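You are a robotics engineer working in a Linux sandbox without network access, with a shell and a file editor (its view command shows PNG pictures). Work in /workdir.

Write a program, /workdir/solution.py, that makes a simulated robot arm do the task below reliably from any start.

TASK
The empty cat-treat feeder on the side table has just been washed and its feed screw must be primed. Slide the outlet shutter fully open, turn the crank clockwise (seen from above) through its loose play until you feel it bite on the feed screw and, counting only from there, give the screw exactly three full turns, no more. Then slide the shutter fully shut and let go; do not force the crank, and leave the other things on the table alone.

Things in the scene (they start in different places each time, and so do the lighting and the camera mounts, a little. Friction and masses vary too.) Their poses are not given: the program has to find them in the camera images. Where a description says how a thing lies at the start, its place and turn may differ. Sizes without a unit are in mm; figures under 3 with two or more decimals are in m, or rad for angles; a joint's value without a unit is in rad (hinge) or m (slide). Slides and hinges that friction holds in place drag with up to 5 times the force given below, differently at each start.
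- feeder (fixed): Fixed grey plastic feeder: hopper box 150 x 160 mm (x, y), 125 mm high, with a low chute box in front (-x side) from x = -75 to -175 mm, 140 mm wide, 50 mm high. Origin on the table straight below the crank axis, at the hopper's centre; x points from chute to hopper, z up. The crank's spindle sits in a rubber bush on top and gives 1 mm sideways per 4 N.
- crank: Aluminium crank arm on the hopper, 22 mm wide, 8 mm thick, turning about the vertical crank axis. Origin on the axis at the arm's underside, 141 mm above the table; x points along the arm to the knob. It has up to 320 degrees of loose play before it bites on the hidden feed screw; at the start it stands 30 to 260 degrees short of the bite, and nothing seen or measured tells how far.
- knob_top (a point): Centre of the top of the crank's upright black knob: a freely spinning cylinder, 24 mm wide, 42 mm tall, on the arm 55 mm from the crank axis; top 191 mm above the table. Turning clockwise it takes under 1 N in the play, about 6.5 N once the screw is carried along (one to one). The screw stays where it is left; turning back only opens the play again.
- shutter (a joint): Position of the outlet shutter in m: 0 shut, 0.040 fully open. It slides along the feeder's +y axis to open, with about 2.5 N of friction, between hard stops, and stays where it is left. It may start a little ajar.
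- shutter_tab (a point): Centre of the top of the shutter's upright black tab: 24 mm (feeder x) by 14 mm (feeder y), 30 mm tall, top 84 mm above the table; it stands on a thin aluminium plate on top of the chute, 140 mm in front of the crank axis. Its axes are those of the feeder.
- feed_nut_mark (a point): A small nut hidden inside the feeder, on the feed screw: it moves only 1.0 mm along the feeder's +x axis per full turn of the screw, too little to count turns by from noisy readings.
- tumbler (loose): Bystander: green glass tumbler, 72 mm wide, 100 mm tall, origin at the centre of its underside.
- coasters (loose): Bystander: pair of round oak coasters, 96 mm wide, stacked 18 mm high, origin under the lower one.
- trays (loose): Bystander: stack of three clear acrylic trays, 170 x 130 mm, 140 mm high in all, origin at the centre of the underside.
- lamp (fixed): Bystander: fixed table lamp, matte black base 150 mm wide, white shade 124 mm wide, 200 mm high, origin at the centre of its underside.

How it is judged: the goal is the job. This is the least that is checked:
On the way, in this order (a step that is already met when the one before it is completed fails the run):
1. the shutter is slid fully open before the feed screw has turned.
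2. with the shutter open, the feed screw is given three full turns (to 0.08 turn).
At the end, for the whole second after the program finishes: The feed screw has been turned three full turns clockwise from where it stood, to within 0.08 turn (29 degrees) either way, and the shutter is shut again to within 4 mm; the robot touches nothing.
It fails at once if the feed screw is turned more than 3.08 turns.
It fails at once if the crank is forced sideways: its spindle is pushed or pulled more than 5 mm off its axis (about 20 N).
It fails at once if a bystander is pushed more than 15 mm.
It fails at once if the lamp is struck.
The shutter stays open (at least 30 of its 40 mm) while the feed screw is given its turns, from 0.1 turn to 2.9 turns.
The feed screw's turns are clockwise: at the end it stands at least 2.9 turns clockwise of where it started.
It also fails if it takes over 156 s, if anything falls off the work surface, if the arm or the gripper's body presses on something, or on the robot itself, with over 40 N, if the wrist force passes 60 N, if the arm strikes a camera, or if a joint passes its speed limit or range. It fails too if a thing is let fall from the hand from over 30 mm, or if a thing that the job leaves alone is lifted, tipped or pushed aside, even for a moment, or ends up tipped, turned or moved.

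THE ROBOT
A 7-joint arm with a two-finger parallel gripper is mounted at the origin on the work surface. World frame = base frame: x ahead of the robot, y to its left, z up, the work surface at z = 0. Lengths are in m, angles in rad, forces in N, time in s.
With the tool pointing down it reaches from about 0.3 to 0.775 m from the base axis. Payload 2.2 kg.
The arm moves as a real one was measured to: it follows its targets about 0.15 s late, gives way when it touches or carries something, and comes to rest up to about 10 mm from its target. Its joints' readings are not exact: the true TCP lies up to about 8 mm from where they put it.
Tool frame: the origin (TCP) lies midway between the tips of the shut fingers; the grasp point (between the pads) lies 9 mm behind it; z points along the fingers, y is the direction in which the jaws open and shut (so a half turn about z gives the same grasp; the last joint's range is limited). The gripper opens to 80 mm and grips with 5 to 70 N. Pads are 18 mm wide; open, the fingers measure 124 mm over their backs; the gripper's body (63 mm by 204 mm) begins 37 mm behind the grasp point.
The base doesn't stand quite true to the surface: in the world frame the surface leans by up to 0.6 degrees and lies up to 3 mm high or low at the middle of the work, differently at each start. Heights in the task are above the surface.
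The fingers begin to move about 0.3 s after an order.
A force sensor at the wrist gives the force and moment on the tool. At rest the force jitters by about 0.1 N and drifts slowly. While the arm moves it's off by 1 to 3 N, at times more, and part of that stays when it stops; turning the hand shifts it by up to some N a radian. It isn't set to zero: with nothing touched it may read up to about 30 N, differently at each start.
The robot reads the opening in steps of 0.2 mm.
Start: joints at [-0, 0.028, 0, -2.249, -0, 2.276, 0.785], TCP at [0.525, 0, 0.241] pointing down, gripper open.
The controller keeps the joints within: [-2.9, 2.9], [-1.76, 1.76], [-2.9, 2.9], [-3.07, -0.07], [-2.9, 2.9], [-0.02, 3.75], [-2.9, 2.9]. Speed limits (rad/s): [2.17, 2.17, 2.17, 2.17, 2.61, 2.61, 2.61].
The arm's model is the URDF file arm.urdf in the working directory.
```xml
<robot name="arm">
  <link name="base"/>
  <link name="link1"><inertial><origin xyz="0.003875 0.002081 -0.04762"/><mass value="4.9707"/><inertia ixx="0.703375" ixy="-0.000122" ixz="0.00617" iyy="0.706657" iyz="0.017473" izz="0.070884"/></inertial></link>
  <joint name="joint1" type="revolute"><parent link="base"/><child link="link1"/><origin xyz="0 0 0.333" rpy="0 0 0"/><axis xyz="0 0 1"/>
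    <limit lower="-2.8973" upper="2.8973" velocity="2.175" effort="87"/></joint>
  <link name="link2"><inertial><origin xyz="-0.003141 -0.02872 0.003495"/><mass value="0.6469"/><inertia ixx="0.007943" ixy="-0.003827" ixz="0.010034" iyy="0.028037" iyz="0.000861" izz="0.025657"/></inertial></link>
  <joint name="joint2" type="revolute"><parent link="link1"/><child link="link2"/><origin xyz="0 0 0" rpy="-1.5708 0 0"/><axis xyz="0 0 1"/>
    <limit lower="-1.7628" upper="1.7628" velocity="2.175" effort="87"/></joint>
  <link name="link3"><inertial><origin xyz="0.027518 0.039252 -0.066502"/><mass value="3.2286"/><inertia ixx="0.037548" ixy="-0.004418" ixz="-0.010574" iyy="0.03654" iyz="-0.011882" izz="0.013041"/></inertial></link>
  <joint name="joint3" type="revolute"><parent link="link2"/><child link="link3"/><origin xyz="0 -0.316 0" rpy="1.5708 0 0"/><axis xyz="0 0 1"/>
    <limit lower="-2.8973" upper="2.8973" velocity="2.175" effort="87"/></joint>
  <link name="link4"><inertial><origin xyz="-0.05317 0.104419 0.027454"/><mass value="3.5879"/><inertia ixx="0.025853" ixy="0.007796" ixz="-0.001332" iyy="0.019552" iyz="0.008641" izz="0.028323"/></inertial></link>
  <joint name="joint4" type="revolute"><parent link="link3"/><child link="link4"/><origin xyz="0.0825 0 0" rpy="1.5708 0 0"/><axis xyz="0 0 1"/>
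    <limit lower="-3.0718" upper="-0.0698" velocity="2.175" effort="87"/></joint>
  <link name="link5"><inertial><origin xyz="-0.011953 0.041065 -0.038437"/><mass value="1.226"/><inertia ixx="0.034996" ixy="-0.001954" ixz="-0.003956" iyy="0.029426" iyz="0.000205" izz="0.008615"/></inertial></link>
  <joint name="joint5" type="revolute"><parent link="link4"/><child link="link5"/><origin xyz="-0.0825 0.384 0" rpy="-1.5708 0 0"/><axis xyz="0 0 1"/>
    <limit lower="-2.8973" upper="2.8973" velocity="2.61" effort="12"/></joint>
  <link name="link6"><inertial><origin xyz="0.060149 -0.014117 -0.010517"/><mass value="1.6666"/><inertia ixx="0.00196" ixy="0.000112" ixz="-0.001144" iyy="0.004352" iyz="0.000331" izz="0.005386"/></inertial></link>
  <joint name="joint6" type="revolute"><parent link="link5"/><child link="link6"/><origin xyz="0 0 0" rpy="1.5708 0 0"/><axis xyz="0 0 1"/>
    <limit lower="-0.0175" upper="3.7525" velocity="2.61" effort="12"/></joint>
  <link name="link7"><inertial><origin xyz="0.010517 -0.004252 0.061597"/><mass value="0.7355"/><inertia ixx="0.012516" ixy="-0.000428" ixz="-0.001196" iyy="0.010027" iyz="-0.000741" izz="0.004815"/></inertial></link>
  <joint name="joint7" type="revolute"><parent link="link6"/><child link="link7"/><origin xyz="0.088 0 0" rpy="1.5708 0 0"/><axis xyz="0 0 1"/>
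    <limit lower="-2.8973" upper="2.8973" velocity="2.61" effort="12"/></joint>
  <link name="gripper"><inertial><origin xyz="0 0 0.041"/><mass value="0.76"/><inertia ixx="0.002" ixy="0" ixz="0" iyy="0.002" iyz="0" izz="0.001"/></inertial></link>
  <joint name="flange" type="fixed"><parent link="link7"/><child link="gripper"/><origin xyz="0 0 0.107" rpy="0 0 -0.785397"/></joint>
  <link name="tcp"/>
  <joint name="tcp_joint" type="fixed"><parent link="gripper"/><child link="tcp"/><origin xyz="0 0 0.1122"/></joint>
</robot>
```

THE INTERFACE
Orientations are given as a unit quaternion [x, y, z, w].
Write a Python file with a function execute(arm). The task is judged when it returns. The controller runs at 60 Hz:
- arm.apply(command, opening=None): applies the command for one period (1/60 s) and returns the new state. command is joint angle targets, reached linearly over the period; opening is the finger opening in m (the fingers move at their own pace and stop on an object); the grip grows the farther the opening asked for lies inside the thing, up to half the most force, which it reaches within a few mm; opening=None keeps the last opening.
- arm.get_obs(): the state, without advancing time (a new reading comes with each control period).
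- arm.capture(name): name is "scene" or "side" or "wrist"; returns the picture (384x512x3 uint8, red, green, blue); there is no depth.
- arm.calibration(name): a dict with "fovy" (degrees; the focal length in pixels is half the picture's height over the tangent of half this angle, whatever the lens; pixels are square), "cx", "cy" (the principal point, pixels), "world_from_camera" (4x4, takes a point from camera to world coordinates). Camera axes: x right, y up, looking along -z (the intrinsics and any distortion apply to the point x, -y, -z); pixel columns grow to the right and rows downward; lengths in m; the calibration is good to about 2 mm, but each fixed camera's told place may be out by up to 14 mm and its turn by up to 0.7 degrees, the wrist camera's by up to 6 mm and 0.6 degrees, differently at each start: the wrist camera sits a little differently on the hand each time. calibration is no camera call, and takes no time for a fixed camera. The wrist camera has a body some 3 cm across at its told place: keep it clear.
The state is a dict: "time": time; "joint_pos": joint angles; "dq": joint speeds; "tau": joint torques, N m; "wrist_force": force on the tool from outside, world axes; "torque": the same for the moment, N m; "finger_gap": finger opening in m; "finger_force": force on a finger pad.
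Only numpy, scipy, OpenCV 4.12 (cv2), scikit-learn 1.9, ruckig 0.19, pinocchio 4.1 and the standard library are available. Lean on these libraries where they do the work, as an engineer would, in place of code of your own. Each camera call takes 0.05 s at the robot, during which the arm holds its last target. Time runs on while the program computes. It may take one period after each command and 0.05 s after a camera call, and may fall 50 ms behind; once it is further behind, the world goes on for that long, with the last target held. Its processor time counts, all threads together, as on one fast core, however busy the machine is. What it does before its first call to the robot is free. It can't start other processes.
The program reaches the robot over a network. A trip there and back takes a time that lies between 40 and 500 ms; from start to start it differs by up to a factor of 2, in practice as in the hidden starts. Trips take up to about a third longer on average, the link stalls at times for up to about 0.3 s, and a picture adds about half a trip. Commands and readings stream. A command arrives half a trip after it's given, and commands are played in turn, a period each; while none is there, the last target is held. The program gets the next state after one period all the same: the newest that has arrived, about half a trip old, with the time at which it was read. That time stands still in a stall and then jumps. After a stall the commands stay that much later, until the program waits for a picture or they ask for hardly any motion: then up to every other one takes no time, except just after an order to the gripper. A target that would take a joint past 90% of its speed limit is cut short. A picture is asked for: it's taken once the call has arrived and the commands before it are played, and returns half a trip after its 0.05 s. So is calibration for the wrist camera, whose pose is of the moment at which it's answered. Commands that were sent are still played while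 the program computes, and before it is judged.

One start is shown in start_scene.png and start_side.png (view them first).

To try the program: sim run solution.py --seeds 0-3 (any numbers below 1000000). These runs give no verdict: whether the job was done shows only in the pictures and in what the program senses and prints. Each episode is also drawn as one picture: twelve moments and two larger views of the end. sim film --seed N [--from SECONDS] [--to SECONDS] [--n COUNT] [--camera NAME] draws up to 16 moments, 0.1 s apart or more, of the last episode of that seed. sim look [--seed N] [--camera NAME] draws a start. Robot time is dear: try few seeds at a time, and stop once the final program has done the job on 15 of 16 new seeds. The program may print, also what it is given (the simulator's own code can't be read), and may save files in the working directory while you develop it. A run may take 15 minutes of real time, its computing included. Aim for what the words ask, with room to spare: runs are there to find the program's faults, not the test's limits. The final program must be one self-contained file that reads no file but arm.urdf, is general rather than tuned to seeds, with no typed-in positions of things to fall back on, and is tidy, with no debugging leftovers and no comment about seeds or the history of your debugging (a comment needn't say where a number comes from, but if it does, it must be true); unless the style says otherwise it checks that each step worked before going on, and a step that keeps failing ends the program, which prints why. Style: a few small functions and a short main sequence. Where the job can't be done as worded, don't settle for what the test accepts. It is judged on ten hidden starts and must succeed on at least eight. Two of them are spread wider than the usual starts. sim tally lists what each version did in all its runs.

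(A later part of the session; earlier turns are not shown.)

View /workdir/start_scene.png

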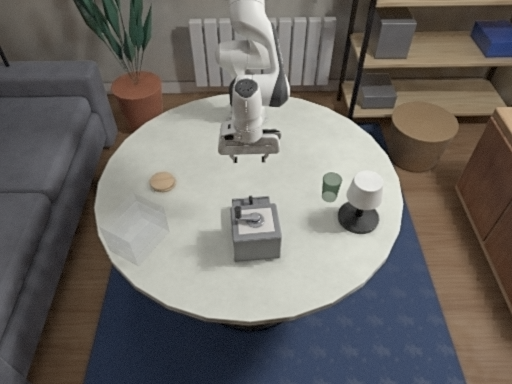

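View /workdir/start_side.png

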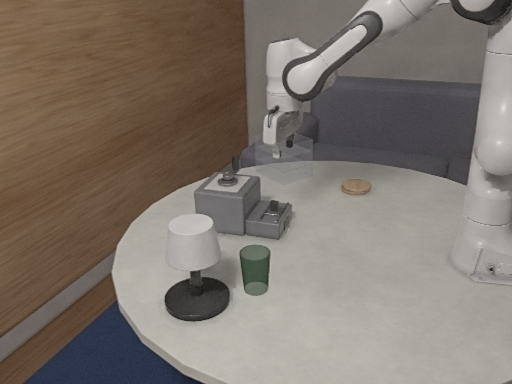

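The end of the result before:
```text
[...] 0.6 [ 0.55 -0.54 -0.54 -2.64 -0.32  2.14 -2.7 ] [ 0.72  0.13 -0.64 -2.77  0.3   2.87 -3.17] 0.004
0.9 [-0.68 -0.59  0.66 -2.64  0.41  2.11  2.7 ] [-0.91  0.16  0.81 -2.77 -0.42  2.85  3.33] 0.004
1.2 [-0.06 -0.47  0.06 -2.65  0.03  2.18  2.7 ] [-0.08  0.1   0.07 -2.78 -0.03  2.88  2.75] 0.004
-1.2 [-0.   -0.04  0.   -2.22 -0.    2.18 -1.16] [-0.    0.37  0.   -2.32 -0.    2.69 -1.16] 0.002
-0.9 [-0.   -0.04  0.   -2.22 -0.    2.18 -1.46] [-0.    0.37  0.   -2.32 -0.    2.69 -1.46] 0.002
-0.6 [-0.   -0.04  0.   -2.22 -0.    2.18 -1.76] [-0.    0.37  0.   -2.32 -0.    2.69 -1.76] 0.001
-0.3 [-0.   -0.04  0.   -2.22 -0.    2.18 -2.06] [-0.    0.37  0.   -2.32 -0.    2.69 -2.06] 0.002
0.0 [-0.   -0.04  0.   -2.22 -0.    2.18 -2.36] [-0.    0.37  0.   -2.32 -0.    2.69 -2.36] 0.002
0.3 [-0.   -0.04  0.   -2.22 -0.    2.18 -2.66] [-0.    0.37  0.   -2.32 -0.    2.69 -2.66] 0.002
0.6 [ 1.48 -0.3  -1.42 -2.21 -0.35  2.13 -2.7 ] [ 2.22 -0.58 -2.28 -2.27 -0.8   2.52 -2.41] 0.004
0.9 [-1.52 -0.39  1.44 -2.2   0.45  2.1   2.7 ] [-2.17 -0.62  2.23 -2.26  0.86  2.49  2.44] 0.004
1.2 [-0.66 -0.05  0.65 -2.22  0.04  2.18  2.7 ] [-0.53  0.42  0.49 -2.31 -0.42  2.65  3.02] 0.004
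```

```bash
cd /workdir; python3 - <<'E'
exec(open('base.py').read())
np.set_printoptions(precision=2,suppress=True)
for x in (.36,.45,.55):
  for yaw in [.45,.55,.65,.78,.79,.9,1.05]:
    q=ik_posture(np.array([x,0,.07]),hand_down(yaw+np.pi));q2=q;fk(q);el=DATA.oMi[4].translation.copy()
    for z in np.linspace(.07,.26,20): q2=ik_near(q2,np.array([x,0,z]),hand_down(yaw+np.pi))
    print(x,yaw,q,el,q2)
E
sim run probe.py --seeds 2-7
```

```text
0.36 0.45 [-0.55  0.07  0.51 -2.84 -0.15  2.9  -2.7 ] [ 0.1  -0.02  0.64] [-0.44 -0.56  0.44 -2.73  0.28  2.2  -3.03]
0.36 0.55 [-0.88  0.1   0.81 -2.84 -0.29  2.89 -2.7 ] [ 0.1  -0.03  0.64] [-0.68 -0.64  0.68 -2.72  0.46  2.14 -3.27]
0.36 0.65 [-1.09  0.13  0.98 -2.83 -0.43  2.88 -2.7 ] [ 0.1  -0.05  0.64] [-0.8  -0.71  0.8  -2.71  0.57  2.09 -3.45]
0.36 0.78 [-1.26  0.19  1.11 -2.81 -0.62  2.84 -2.7 ] [ 0.1  -0.07  0.64] [-2.32  0.72  2.32 -2.71 -0.59  2.08 -2.67]
0.36 0.79 [ 1.27  0.19 -1.11 -2.81  0.62  2.84  2.7 ] [0.1  0.07 0.64] [ 2.32  0.72 -2.32 -2.71  0.59  2.08  2.67]
0.36 0.9 [ 1.13  0.14 -1.01 -2.82  0.46  2.87  2.7 ] [0.1  0.05 0.64] [ 0.82 -0.72 -0.81 -2.71 -0.58  2.09  3.48]
0.36 1.05 [ 0.8   0.09 -0.74 -2.84  0.25  2.9   2.7 ] [0.1  0.03 0.64] [ 0.62 -0.62 -0.63 -2.72 -0.42  2.16  3.21]
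0.45 0.45 [-0.24  0.24  0.22 -2.56 -0.15  2.79 -2.7 ] [ 0.15 -0.02  0.62] [-0.26 -0.22  0.26 -2.47  0.07  2.26 -2.86]
0.45 0.55 [-0.46  0.26  0.41 -2.55 -0.29  2.78 -2.7 ] [ 0.15 -0.04  0.62] [-0.5  -0.24  0.49 -2.47  0.15  2.25 -3.02]
0.45 0.65 [-0.65  0.29  0.58 -2.54 -0.43  2.75 -2.7 ] [ 0.15 -0.06  0.62] [-0.73 -0.29  0.72 -2.47  0.24  2.24 -3.19]
0.45 0.78 [-0.87  0.35  0.77 -2.53 -0.61  2.71 -2.7 ] [ 0.15 -0.09  0.61] [-1.   -0.38  0.97 -2.46  0.39  2.2  -3.43]
0.45 0.79 [ 0.87  0.35 -0.78 -2.53  0.61  2.71  2.7 ] [0.15 0.09 0.61] [ 1.   -0.38 -0.98 -2.46 -0.39  2.2   3.44]
0.45 0.9 [ 0.69  0.3  -0.61 -2.54  0.45  2.75  2.7 ] [0.15 0.06 0.62] [ 0.77 -0.3  -0.76 -2.47 -0.26  2.23  3.22]
0.45 1.05 [ 0.4   0.25 -0.35 -2.55  0.25  2.78  2.7 ] [0.15 0.03 0.62] [ 0.43 -0.24 -0.43 -2.47 -0.13  2.25  2.97]
0.55 0.45 [-0.19  0.43  0.18 -2.21 -0.15  2.64 -2.7 ] [ 0.21 -0.02  0.59] [-0.23  0.07  0.23 -2.14 -0.02  2.21 -2.79]
0.55 0.55 [-0.36  0.45  0.34 -2.21 -0.3   2.62 -2.7 ] [ 0.2  -0.05  0.58] [-0.45  0.08  0.46 -2.14 -0.04  2.21 -2.88]
0.55 0.65 [-0.52  0.49  0.5  -2.2  -0.44  2.59 -2.7 ] [ 0.2  -0.07  0.58] [-0.68  0.09  0.69 -2.14 -0.07  2.21 -2.95]
0.55 0.78 [-0.73  0.56  0.69 -2.18 -0.64  2.53 -2.7 ] [ 0.2  -0.11  0.57] [-1.02  0.14  1.05 -2.14 -0.15  2.2  -3.03]
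0.55 0.79 [ 0.73  0.56 -0.7  -2.18  0.64  2.53  2.7 ] [0.2  0.11 0.57] [ 1.03  0.14 -1.05 -2.14  0.15  2.2   3.03]
0.55 0.9 [ 0.56  0.5  -0.53 -2.2   0.47  2.58  2.7 ] [0.2  0.08 0.58] [ 0.73  0.1  -0.74 -2.14  0.08  2.21  2.97]
0.55 1.05 [ 0.31  0.45 -0.29 -2.21  0.25  2.63  2.7 ] [0.21 0.04 0.58] [ 0.38  0.08 -0.39 -2.14  0.04  2.21  2.85]
seed 2: ran (16.02 s, 0.23 s of it while the program computed)
  peaks (forces smoothed over 0.04 s; joint_speed as a share of its limit): {'wrist_N': 1.96, 'joint_speed': 0.6}
  printed:
    0.6767694354057312 0.5587735108774711 -0.1539332632031003 -45.0 0.23701001300000002
    5.175 [-0.27  0.13 -0.   -2.01 -0.    2.14  1.3 ] [ 12.2  19.7 -16.7  10.9   0.  -11.3   2.1]
    8.1333 [-0.27  0.13 -0.   -2.01 -0.    2.14 -0.27] [ 12.2  19.7 -15.3  10.9   0.   -8.5   0.6]
    11.0917 [-0.27  0.13 -0.   -2.01 -0.    2.14 -1.84] [ 12.2  19.7 -15.3  11.   -0.   -8.2   0.5]
    14.5333 [-0.12  0.02 -0.   -2.52 -0.    2.53 -1.69] [ -4.6  15.2   5.    9.1   0.  -12.1   1.1]
seed 3: ran (16.62 s, 0.23 s of it while the program computed)
  peaks (forces smoothed over 0.04 s; joint_speed as a share of its limit): {'wrist_N': 1.98, 'joint_speed': 0.6}
  printed:
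    0.5393401384353638 0.6367410545971277 -0.027892156402627037 -3.0000000000000004 0.23936757400000008
    5.5083 [-0.04  0.3  -0.   -1.77  0.    2.07  0.79] [ 4.   4.4 -6.2 -0.3 -0.   8.   3.1]
    8.4917 [-0.04  0.3  -0.   -1.77  0.    2.07 -0.78] [ 4.   4.4 -6.3 -0.2 -0.   8.   0.8]
    11.475 [-0.04  0.3  -0.   -1.77  0.    2.07 -2.35] [ 4.   4.4 -6.3 -0.2  0.   8.   0.9]
    15.125 [-0.04  0.1  -0.   -2.4  -0.    2.5  -2.35] [  1.6  15.8  -3.6  10.   -0.  -13.9  -0.6]
seed 4: ran (16.99 s, 0.22 s of it while the program computed)
  peaks (forces smoothed over 0.04 s; joint_speed as a share of its limit): {'wrist_N': 3.89, 'joint_speed': 0.6}
  printed:
    0.513894259929657 0.6098140736479694 0.029141941953700227 -36.0 0.22885985499999995
    5.65 [ 0.05  0.22 -0.   -1.88  0.    2.1   1.46] [-0.2 13.7  0.2  1.1 -0.   6.2  0.8]
    8.7667 [ 0.05  0.22 -0.   -1.88  0.    2.1  -0.11] [ 0.8 13.7  0.1  1.1  0.   6.2 -0.9]
    11.8917 [ 0.05  0.22 -0.   -1.88  0.    2.1  -1.68] [ 0.9 13.8  0.1  1.1  0.   6.2 -0.9]
    15.45 [ 0.22  0.13 -0.   -2.36 -0.    2.49 -1.51] [ -5.3  16.5   6.5  10.   -0.  -11.    1.4]
seed 5: ran (17.56 s, 0.24 s of it while the program computed)
  peaks (forces smoothed over 0.04 s; joint_speed as a share of its limit): {'wrist_N': 1.99, 'joint_speed': 0.61}
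  printed:
    0.5994894504547119 0.6757392586222122 0.029106521583111063 -90.0 0.249034561
    6.3083 [ 0.04  0.43 -0.   -1.58  0.    2.01  2.4 ] [ 0.1 -0.8  0.1 -8.  -0.  12.8  1. ]
    9.4583 [ 0.04  0.43 -0.   -1.58  0.    2.01  0.83] [ 1.2 -0.8  0.1 -7.7  0.  12.8 -0.6]
    12.6 [ 0.04  0.43 -0.   -1.58  0.    2.01 -0.74] [ 1.2 -0.8  0.2 -7.2 -0.  12.8 -0.7]
    16.0 [ 0.25  0.62 -0.   -1.59  0.    2.21 -0.54] [-2.3 17.9  4.9 13.2 -0.  -9.2  3.1]
seed 6: ran (17.36 s, 0.21 s of it while the program computed)
  peaks (forces smoothed over 0.04 s; joint_speed as a share of its limit): {'wrist_N': 1.96, 'joint_speed': 0.6}
  printed:
    0.6561583876609802 0.6367672933488288 -0.10590385042398512 -14.999999999999998 0.22126698700000003
    5.7917 [-0.16  0.33 -0.   -1.73  0.    2.06  0.88] [  7.5   3.5 -11.5  -1.5   0.    8.9   2.5]
    8.9083 [-0.16  0.33 -0.   -1.73  0.    2.06 -0.69] [  7.5   3.5 -11.6  -1.4   0.    8.9   0.2]
    12.0417 [-0.16  0.33 -0.   -1.73  0.    2.06 -2.26] [  7.5   3.5 -11.6  -1.4  -0.    8.9   0.3]
    15.8167 [-0.14  0.13 -0.   -2.37 -0.    2.5  -2.23] [  0.7  15.6  -2.4  10.1  -0.  -13.7   0. ]
seed 7: ran (15.72 s, 0.22 s of it while the program computed)
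  peaks (forces smoothed over 0.04 s; joint_speed as a share of its limit): {'wrist_N': 2.16, 'joint_speed': 0.6}
  printed:
    0.6239210367202759 0.5437363780746197 0.09810818285639673 -21.0 0.22163727099999997
    4.9833 [ 0.18  0.05 -0.   -2.11 -0.    2.16  1.33] [ -4.6  22.7   7.   12.3   0.  -11.4   2.4]
    7.9 [ 0.18  0.05 -0.   -2.11 -0.    2.16 -0.24] [-4.5 22.7  7.1 12.3  0.  -8.1  0.1]
    10.8417 [ 0.18  0.05 -0.   -2.11 -0.    2.16 -1.81] [-4.5 22.7  7.1 12.3  0.  -7.8 -0.1]
    14.2417 [ 0.34 -0.04  0.   -2.6  -0.    2.55 -1.65] [ -7.2  16.1   7.4   9.3   0.1 -11.9   0.7]
seed 2 drawn, picture: /workdir/pics/film_8_2.png
seed 3 drawn, picture: /workdir/pics/film_8_3.png
seed 4 drawn, picture: /workdir/pics/film_8_4.png
seed 5 drawn, picture: /workdir/pics/film_8_5.png
seed 6 drawn, picture: /workdir/pics/film_8_6.png
seed 7 drawn, picture: /workdir/pics/film_8_7.png
6 run
```

```bash
cd /workdir; python3 - <<'E'
import pickle,cv2,numpy as np
R=[]
for k in range(6):
    out,cal,m,p=pickle.load(open(f'd/s{k}.pkl','rb'));print(p)
    R.append(np.hstack([o[0][...,::-1] for o in out]))
cv2.imwrite('pics/z.png',cv2.resize(np.vstack(R),None,fx=.75,fy=.75,interpolation=cv2.INTER_AREA))
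E
```

View /workdir/pics/z.png

```text
(np.float64(0.5587735108774711), np.float64(-0.1539332632031003), np.float64(-0.7853981633974483))
(np.float64(0.6367410545971277), np.float64(-0.027892156402627037), np.float64(-0.05235987755982989))
(np.float64(0.6098140736479694), np.float64(0.029141941953700227), np.float64(-0.6283185307179586))
(np.float64(0.6757392586222122), np.float64(0.029106521583111063), np.float64(-1.5707963267948966))
(np.float64(0.5437363780746197), np.float64(0.09810818285639673), np.float64(-0.3665191429188092))
(np.float64(0.6367672933488288), np.float64(-0.10590385042398512), np.float64(-0.2617993877991494))
```

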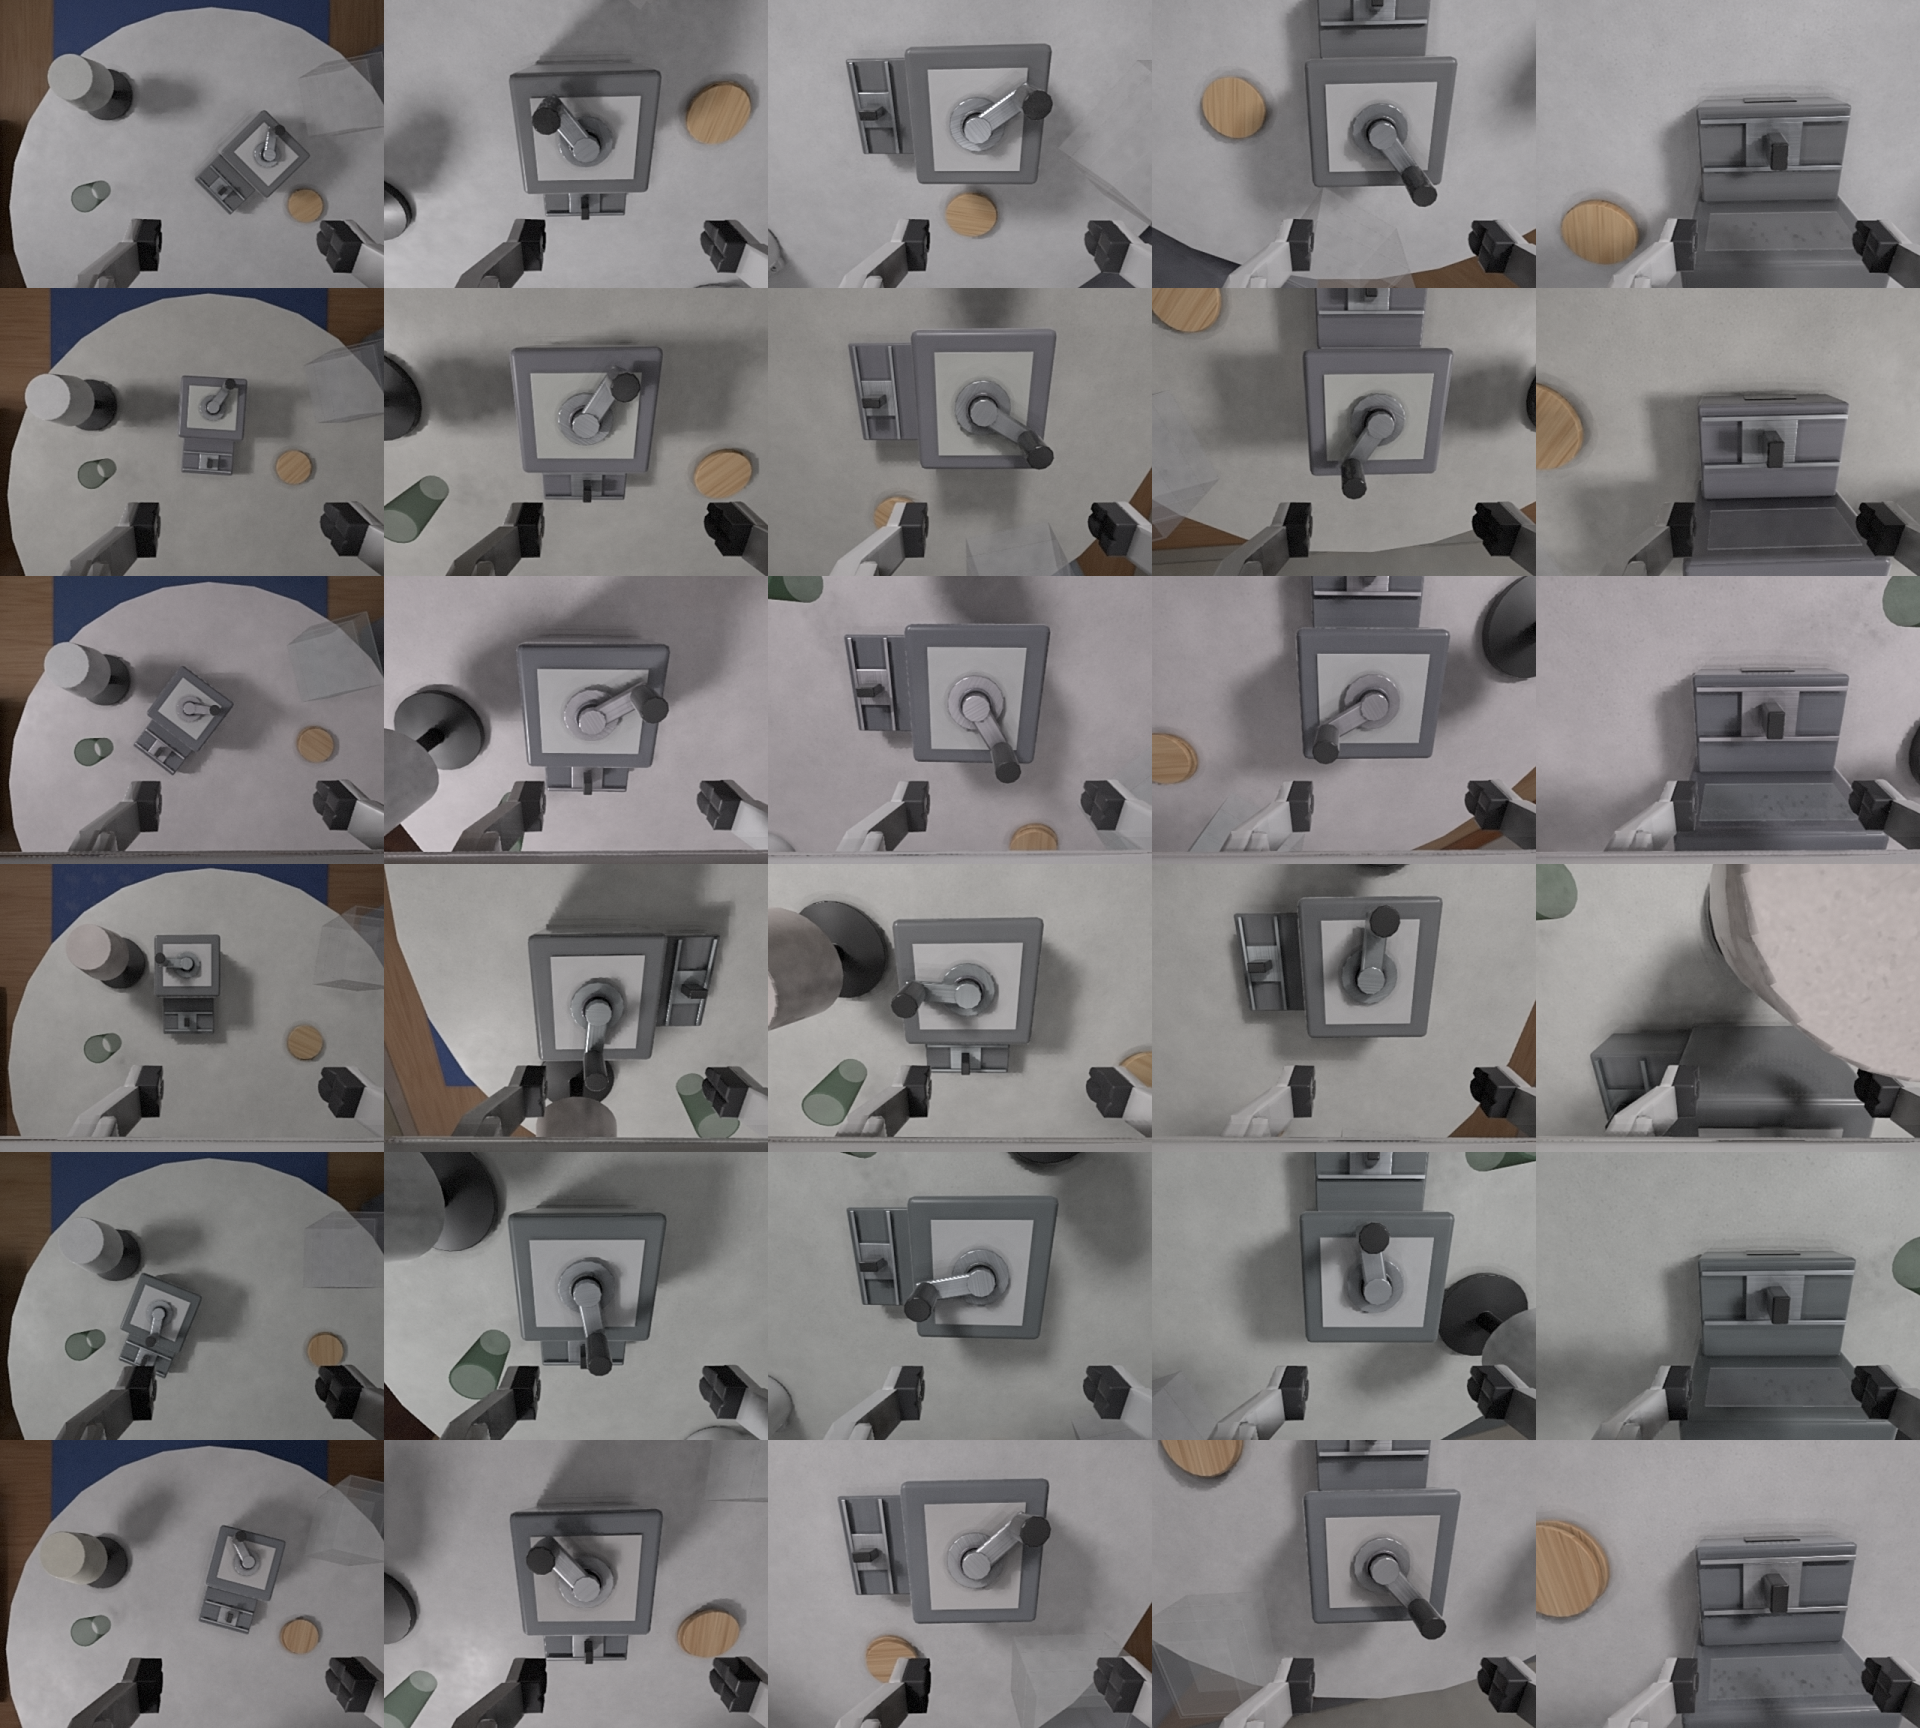

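```bash
cd /workdir; cat > fit.py <<'E'
exec(open('base.py').read())
import pickle,time
np.set_printoptions(precision=2,suppress=True,linewidth=200)
def load(k):
    out,cal,m,p=pickle.load(open(f'd/s{k}.pkl','rb'));m=pin.SE3(m)
    p=list(p)
    if k==3:p[2]=0
    return [View(o[0],pin.SE3(o[1]),cal,m) for o in out],m,p,[o[0] for o in out]
def dec(v,m):
    return pin.SE3(pin.exp3(v[5]*UP)@pin.exp3(np.r_[v[3:5],0]),v[:3].copy()), m*pin.SE3(pin.exp3(v[9:12]),v[6:9].copy())
def fit(views,m,p):
    v=np.r_[p[0],p[1],0,0,0,p[2],np.zeros(6),.05,.06,0]
    for reach in (.012,.006,.003,.002):
        obs=[]
        F,M=dec(v,m);P,N=rectangle(v[12:14],LID_Z,20)
        for w in views:
            s=np.linspace(-reach,reach,81)
            px=w.project(place(F,P[:,None]+s[:,None]*N[:,None]),M)
            pr=w.sample(px); g=-np.gradient(pr,s,axis=1)
            from scipy.ndimage import gaussian_filter1d
            g=gaussian_filter1d(g,.0005/(s[1]-s[0]),axis=1)
            i=g.argmax(1);ok=(g.max(1)>30)&(i>0)&(i<80)
            t=px[:,-1]-px[:,0]
            tg=w.project(place(F,P+.001*np.cross(UP,N)),M)-px[:,40];n=tg[:,::-1]*[1,-1];n/=np.linalg.norm(n,axis=1)[:,None]
            obs.append((ok,px[np.arange(len(P)),i],n))
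        def res(v):
            F,M=dec(v,m);P,N=rectangle(v[12:14],LID_Z,20);r=[]
            for w,(ok,px,n) in zip(views,obs):
                e=((w.project(place(F,P),M)-px)*n).sum(1)[ok];r.append(e/np.sqrt(np.sqrt(1+(e/.4)**2)))
            return np.r_[np.concatenate(r),v[2]/.005,v[3:5]/.008,v[6:9]/.003,v[9:12]/.006]
        o=least_squares(res,v,x_scale=.01);v=o.x
    return v,np.median(abs(o.fun)),[ok.sum() for ok,_,_ in obs]
if __name__=='__main__':
  for k in range(6):
    V,m,p,ims=load(k)
    for vs in (V[1:4],V[:4]): 
        v,r,n=fit(vs,m,p);print(k,v*1e3,round(r,2),n)
  rows=[]
  for k in (0,2,4):
    V,m,p,ims=load(k);v,r,n=fit(V[1:4],m,p);F,M=dec(v,m);row=[]
    for i,z,x0 in ((2,.191,0),(2,.126,0),(4,.055,-.14),(4,.084,-.14)):
        g=np.stack(np.meshgrid(x0+np.arange(-225,225)*.0004,np.arange(-225,225)*.0004,[z]),-1)[:,:,0]
        px=V[i].project(place(F,g),M).astype('f4');im=cv2.convertScaleAbs(cv2.remap(ims[i][...,::-1],px[...,0],px[...,1],cv2.INTER_CUBIC),alpha=1.5)
        im[::25,::25]=(0,0,255);im[1::25,::25]=(0,0,255);im[::25,1::25]=(0,0,255);cv2.circle(im,(225,225),3,(0,255,0))
        if z==.191:cv2.circle(im,(225,225),137,(0,255,0))
        row.append(im)
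    rows.append(np.hstack(row))
  cv2.imwrite('pics/z.png',np.vstack(rows))
E
python3 fit.py
```

View /workdir/pics/z.png

```text
0 [ 562.1  -155.94   -3.7    -0.41   -2.73 -767.59    6.36   -3.11    0.2    -2.15   -5.9    -0.31   51.96   59.62    0.  ] 0.11 [np.int64(51), np.int64(75), np.int64(42)]
0 [ 562.11 -153.33   -3.83    3.63   -2.31 -770.83   11.42   -5.04   -7.19   13.02   17.41    5.9    50.19   57.7     0.  ] 0.16 [np.int64(77), np.int64(33), np.int64(76), np.int64(55)]
1 [640.63 -25.26   0.91   0.14  -7.84 -49.2   -0.26   0.97   0.03  -1.     0.26   0.13  50.73  67.16   0.  ] 0.23 [np.int64(76), np.int64(70), np.int64(73)]
1 [640.77 -21.56   3.17  -8.63  -8.07 -49.71  -0.12   0.47   0.08  -1.1    0.65  -0.27  50.38  61.94   0.  ] 0.16 [np.int64(52), np.int64(58), np.int64(54), np.int64(56)]
2 [ 607.86   37.17    0.13  -11.21  -11.85 -632.23   -0.7    -0.2    -0.13    1.99   -0.79   -0.5    50.6    58.18    0.  ] 0.13 [np.int64(74), np.int64(74), np.int64(75)]
2 [ 607.62   37.57    2.38  -10.34   -8.06 -640.98    7.14    0.53    2.48   -4.2    29.36   -0.26   50.57   58.11    0.  ] 0.21 [np.int64(76), np.int64(74), np.int64(74), np.int64(75)]
3 [679.23  32.6   -1.75   8.08  -0.7   11.06  -2.21  -2.32  -0.21  -4.2    1.22  -0.32  50.88  60.19   0.  ] 0.27 [np.int64(57), np.int64(57), np.int64(58)]
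3 [679.13  33.5    0.59   8.01  -0.47  10.04  -4.25  -2.69  -1.15  -5.2   -7.43  -3.1   50.3   60.48   0.  ] 0.23 [np.int64(53), np.int64(57), np.int64(57), np.int64(58)]
4 [ 546.58  108.74    1.39   -5.58  -16.1  -363.14    0.53    1.73    0.14    3.12    0.22    0.54   51.3    59.04    0.  ] 0.11 [np.int64(76), np.int64(76), np.int64(74)]
4 [ 546.34  109.28   -7.29   -6.35  -13.63 -370.18    2.52    4.61    6.09    2.18   12.11   -3.04   54.11   62.28    0.  ] 0.13 [np.int64(42), np.int64(76), np.int64(77), np.int64(73)]
5 [ 639.42 -105.23   -4.55   -6.33    7.1  -244.54    4.91   -4.62   -0.03   -1.91   -7.47   -1.7    54.27   61.88    0.  ] 0.2 [np.int64(50), np.int64(72), np.int64(53)]
5 [ 632.51  -94.38    9.58  -11.08   -0.78 -250.45    4.51   -0.02   -2.74    2.25   24.14    0.66   49.76   57.23    0.  ] 0.21 [np.int64(77), np.int64(73), np.int64(77), np.int64(62)]
```

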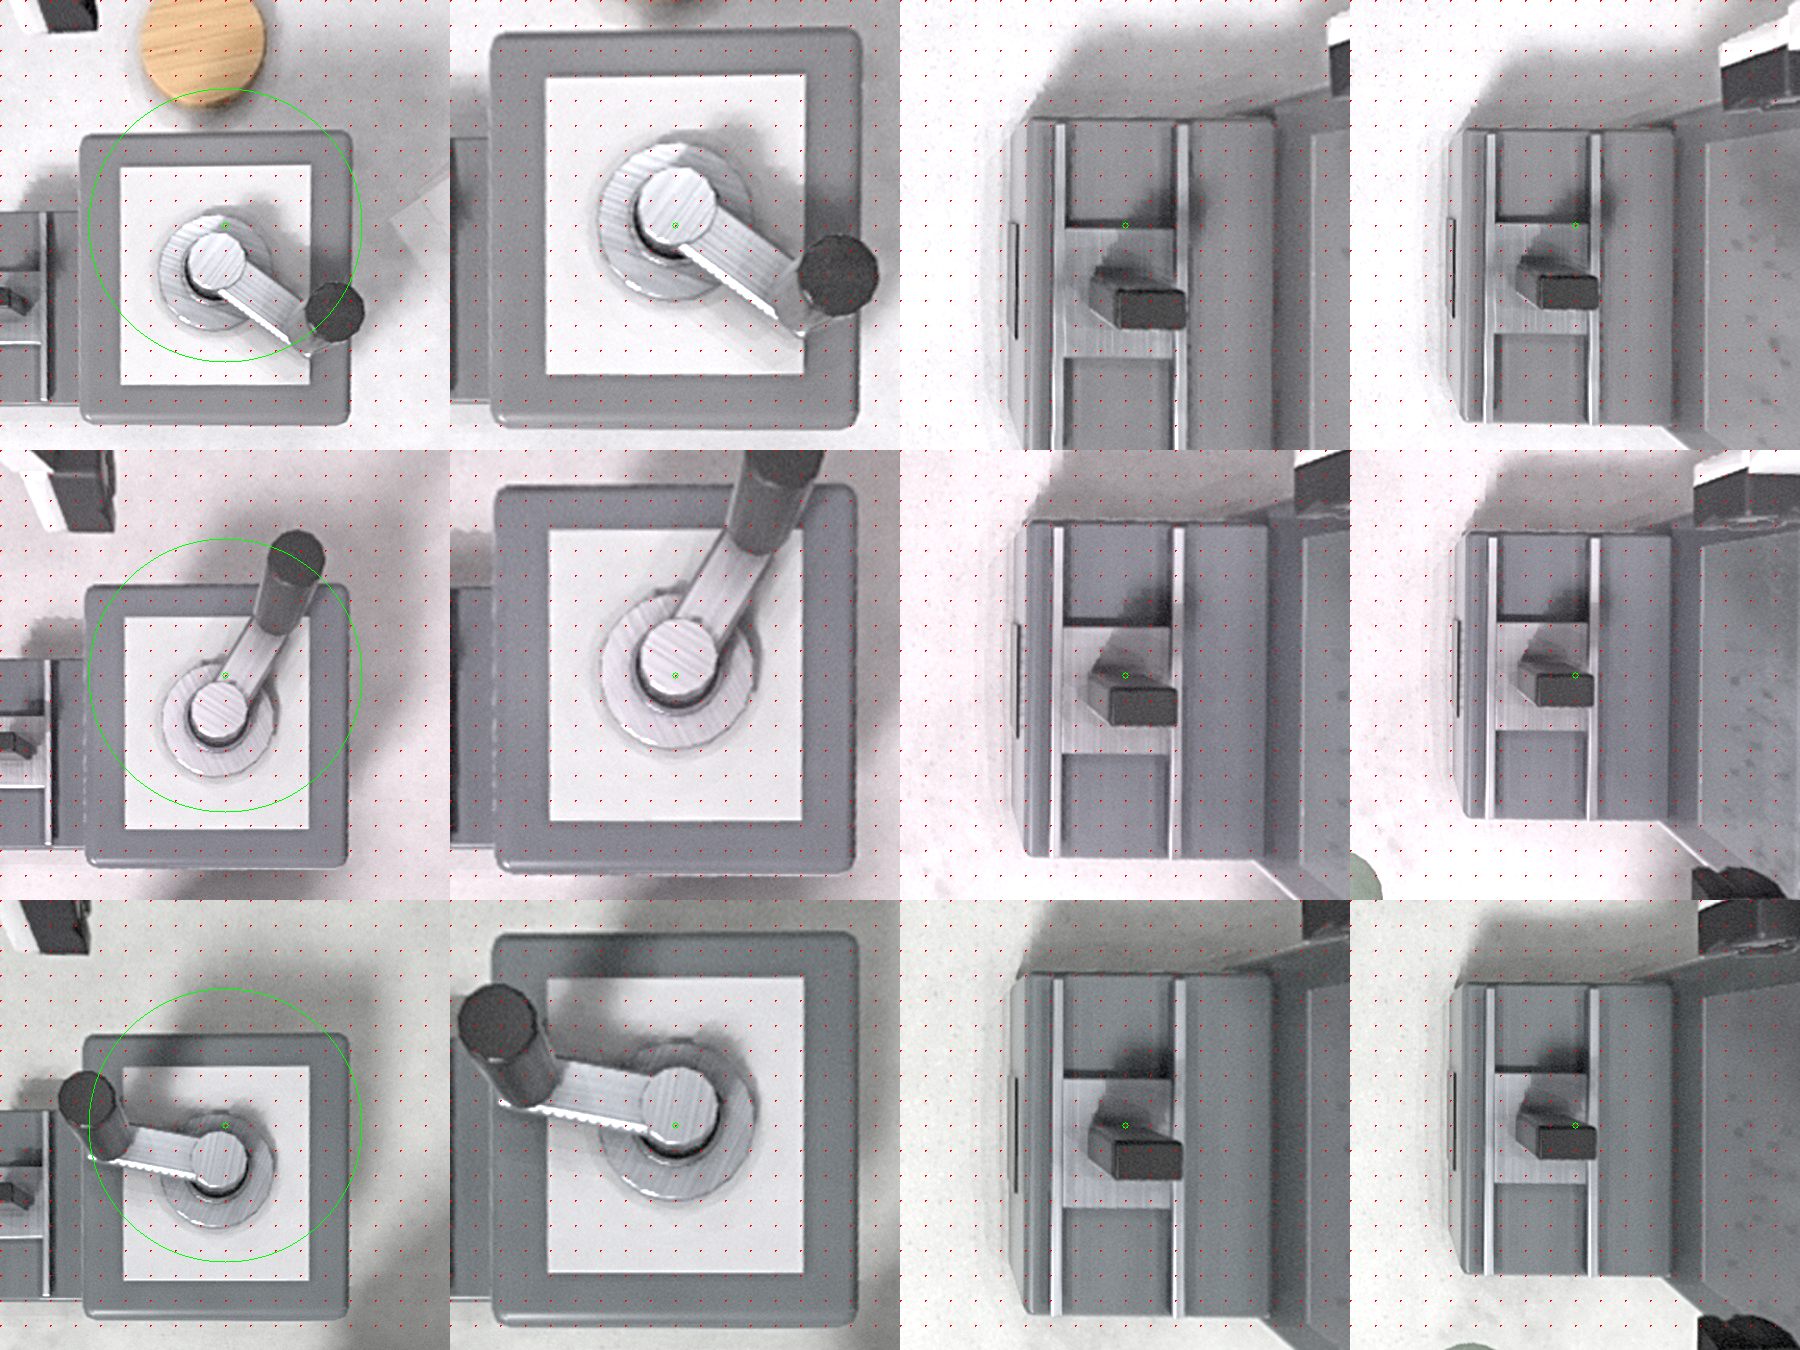

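```bash
cd /workdir; sed -i 's/^LID_HALF.*/LID_HALF = (0.051, 0.059)/' base.py; python3 - <<'E'
s=open('base.py').read()
s=s[:s.index('def search_feeder')]+'''
def search_lid(view,centre,span,cell,yaws):
    radius=int(0.12/cell); n=int(span/cell)+radius
    rows,cols=np.mgrid[-n:n+1,-n:n+1]*cell
    grid=np.dstack([rows+centre[0],cols+centre[1],np.full(rows.shape,LID_Z)])
    top=cv2.GaussianBlur(view.sample(view.project(grid)),(0,0),1.0)
    slope=np.dstack(np.gradient(top))
    slope=slope/(np.linalg.norm(slope,axis=2,keepdims=True)+0.03)
    lid,outward=rectangle(LID_HALF,0,24); rim,_=rectangle(HOPPER_HALF,0,24)
    points,normals=np.vstack([lid,rim]),np.vstack([-outward,0.5*outward])
    best=[]
    for yaw in yaws:
        turn=pin.exp3(yaw*UP)
        template=np.zeros((2*radius+1,2*radius+1,2),np.float32)
        rows,cols=(np.rint(points@turn.T/cell).astype(int)+radius).T[:2]
        template[rows,cols]=(normals@turn.T)[:,:2]/len(points)
        _,score,_,(col,row)=cv2.minMaxLoc(cv2.matchTemplate(slope,template,cv2.TM_CCORR))
        best.append((score,*grid[row+radius,col+radius,:2],yaw))
    return max(best)
'''
open('base.py','w').write(s)
E
cat > fit.py <<'E'
exec(open('base.py').read())
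import pickle,time
from scipy.ndimage import gaussian_filter1d
np.set_printoptions(precision=2,suppress=True,linewidth=200)
def load(k):
    out,cal,m,p=pickle.load(open(f'd/s{k}.pkl','rb'));m=pin.SE3(m)
    p=list(p)
    if k==3:p[2]=0
    return [View(o[0],pin.SE3(o[1]),cal,m) for o in out],m,p,[o[0] for o in out]
def dec(v,m):
    return pin.SE3(pin.exp3(v[5]*UP)@pin.exp3(np.r_[v[3:5],0]),v[:3].copy()), m*pin.SE3(pin.exp3(v[9:12]),v[6:9].copy())
def edges(w,p):
    sc,*q=search_lid(w,p,.03,.002,p[2]+np.radians(np.arange(-4,4.1,1)))
    F=upright(*q);P,N=rectangle(LID_HALF,LID_Z,20)
    s=np.linspace(-.005,.005,101)
    px=w.project(place(F,P[:,None]+s[:,None]*N[:,None]))
    g=-gaussian_filter1d(w.sample(px),5,axis=1,order=1)/1e-4
    i=g.argmax(1);ok=(g.max(1)>30)&(i>0)&(i<100)
    return px[np.arange(len(P)),i][ok],N[ok]
def fit(views,m,p,free=True):
    obs=[edges(w,p) for w in views]
    v=np.r_[p[0],p[1],0,0,0,p[2],np.zeros(6),LID_HALF,0]
    def res(v):
        F,M=dec(v,m);r=[]
        for w,(px,N) in zip(views,obs):
            C=F.inverse()*w.hand*M
            xy=(px-w.centre)/w.focal; xy=xy*(1+v[14]*(xy**2).sum(1))[:,None]
            d=np.c_[xy*[1,-1],-np.ones(len(px))]@C.rotation.T
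            X=C.translation+d*((LID_Z-C.translation[2])/d[:,2])[:,None]
            e=((X*N).sum(1)-abs(N[:,:2])@v[12:14])/.0004*(1 if C.translation[2]<.5 else .4)
            r.append(e/np.sqrt(np.sqrt(1+e**2)))
        return np.r_[np.concatenate(r),v[2]/.005,v[3:5]/.008,v[6:9]/.003,v[9:12]/.006,v[14]/.05]
    o=least_squares(res,v,x_scale=.01);v=o.x
    return v,np.median(abs(o.fun)),[len(a) for a,_ in obs]
if __name__=='__main__':
  for k in range(6):
    V,m,p,ims=load(k)
    for vs in (V[1:4],V[:4]): 
        v,r,n=fit(vs,m,p);print(k,v*1e3,round(r,2),n)
  rows=[]
  for k in (0,1,5):
    V,m,p,ims=load(k);v,r,n=fit(V[0:4],m,p);F,M=dec(v,m);row=[]
    for i,z,x0 in ((2,.191,0),(2,.126,0),(4,.055,-.14),(4,.084,-.14)):
        g=np.stack(np.meshgrid(x0+np.arange(-225,225)*.0004,np.arange(-225,225)*.0004,[z]),-1)[:,:,0]
        px=V[i].project(place(F,g),M).astype('f4');im=cv2.convertScaleAbs(cv2.remap(ims[i][...,::-1],px[...,0],px[...,1],cv2.INTER_CUBIC),alpha=1.5)
        im[::25,::25]=(0,0,255);im[1::25,::25]=(0,0,255);im[::25,1::25]=(0,0,255);cv2.circle(im,(225,225),3,(0,255,0))
        if z==.191:cv2.circle(im,(225,225),137,(0,255,0))
        row.append(im)
    rows.append(np.hstack(row))
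  cv2.imwrite('pics/z.png',np.vstack(rows))
E
python3 fit.py
```

View /workdir/pics/z.png

```text
0 [ 561.96 -143.77    6.81  -11.25  -16.54 -768.05   -0.47    2.99   -1.2    -1.11    3.41    1.47   48.72   56.02    2.17] 0.18 [77, 80, 79]
0 [ 562.06 -143.65    2.49  -11.83  -15.27 -790.22    4.71    3.36   -0.15    4.57   25.35  -14.99   49.51   56.87  -27.37] 0.31 [79, 77, 80, 79]
1 [641.7  -19.29   5.08 -21.06 -15.04 -48.84  -0.39  -0.51  -2.15   1.21  -1.56  -0.88  49.61  57.12   1.51] 0.19 [78, 77, 80]
1 [641.13 -18.95   3.06 -20.28  -9.1  -60.35   6.6    0.05  -0.94   1.18  26.98  -5.74  50.26  57.92  52.42] 0.4 [79, 78, 77, 80]
2 [ 608.09   35.57    5.78  -19.59  -18.9  -632.44   -0.1    -1.84   -2.94    2.12   -1.53   -0.68   48.96   56.29   -1.79] 0.2 [80, 76, 80]
2 [ 607.63   36.08    4.93  -21.47  -14.91 -649.05    7.42   -0.75    3.04   -1.86   30.99   -9.4    50.43   57.96   60.8 ] 0.34 [75, 80, 76, 80]
3 [679.67  45.08   2.39 -18.17  -4.83  13.42  -1.64  -3.08  -2.1   -3.04   1.35  -0.58  49.76  57.22   0.63] 0.16 [80, 79, 75]
3 [678.7   46.6    1.7   -8.48   4.23  12.22   5.95  -2.32   1.72  -6.22  30.97   7.05  50.47  58.27  13.69] 0.28 [78, 80, 79, 75]
4 [ 547.13  108.02    4.6    -8.21  -21.97 -363.04    1.08    0.65   -1.6     3.54    0.63    0.81   50.33   57.92    1.65] 0.15 [77, 80, 75]
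4 [ 546.86  108.      3.88  -10.58  -17.86 -391.37    7.92    1.98    0.73    0.28   29.8   -20.96   51.01   58.72   51.22] 0.3 [80, 77, 80, 75]
5 [ 632.75  -95.72    5.75  -24.89   -7.39 -246.54   -2.58    1.05   -1.82    2.49   -1.29   -1.43   50.68   58.29    1.69] 0.2 [74, 79, 79]
5 [ 632.65  -95.91    8.54  -26.05   -4.75 -260.08    5.15   -0.13   -2.64    4.36   27.98   -8.07   49.92   57.39   19.07] 0.37 [79, 74, 79, 79]
```

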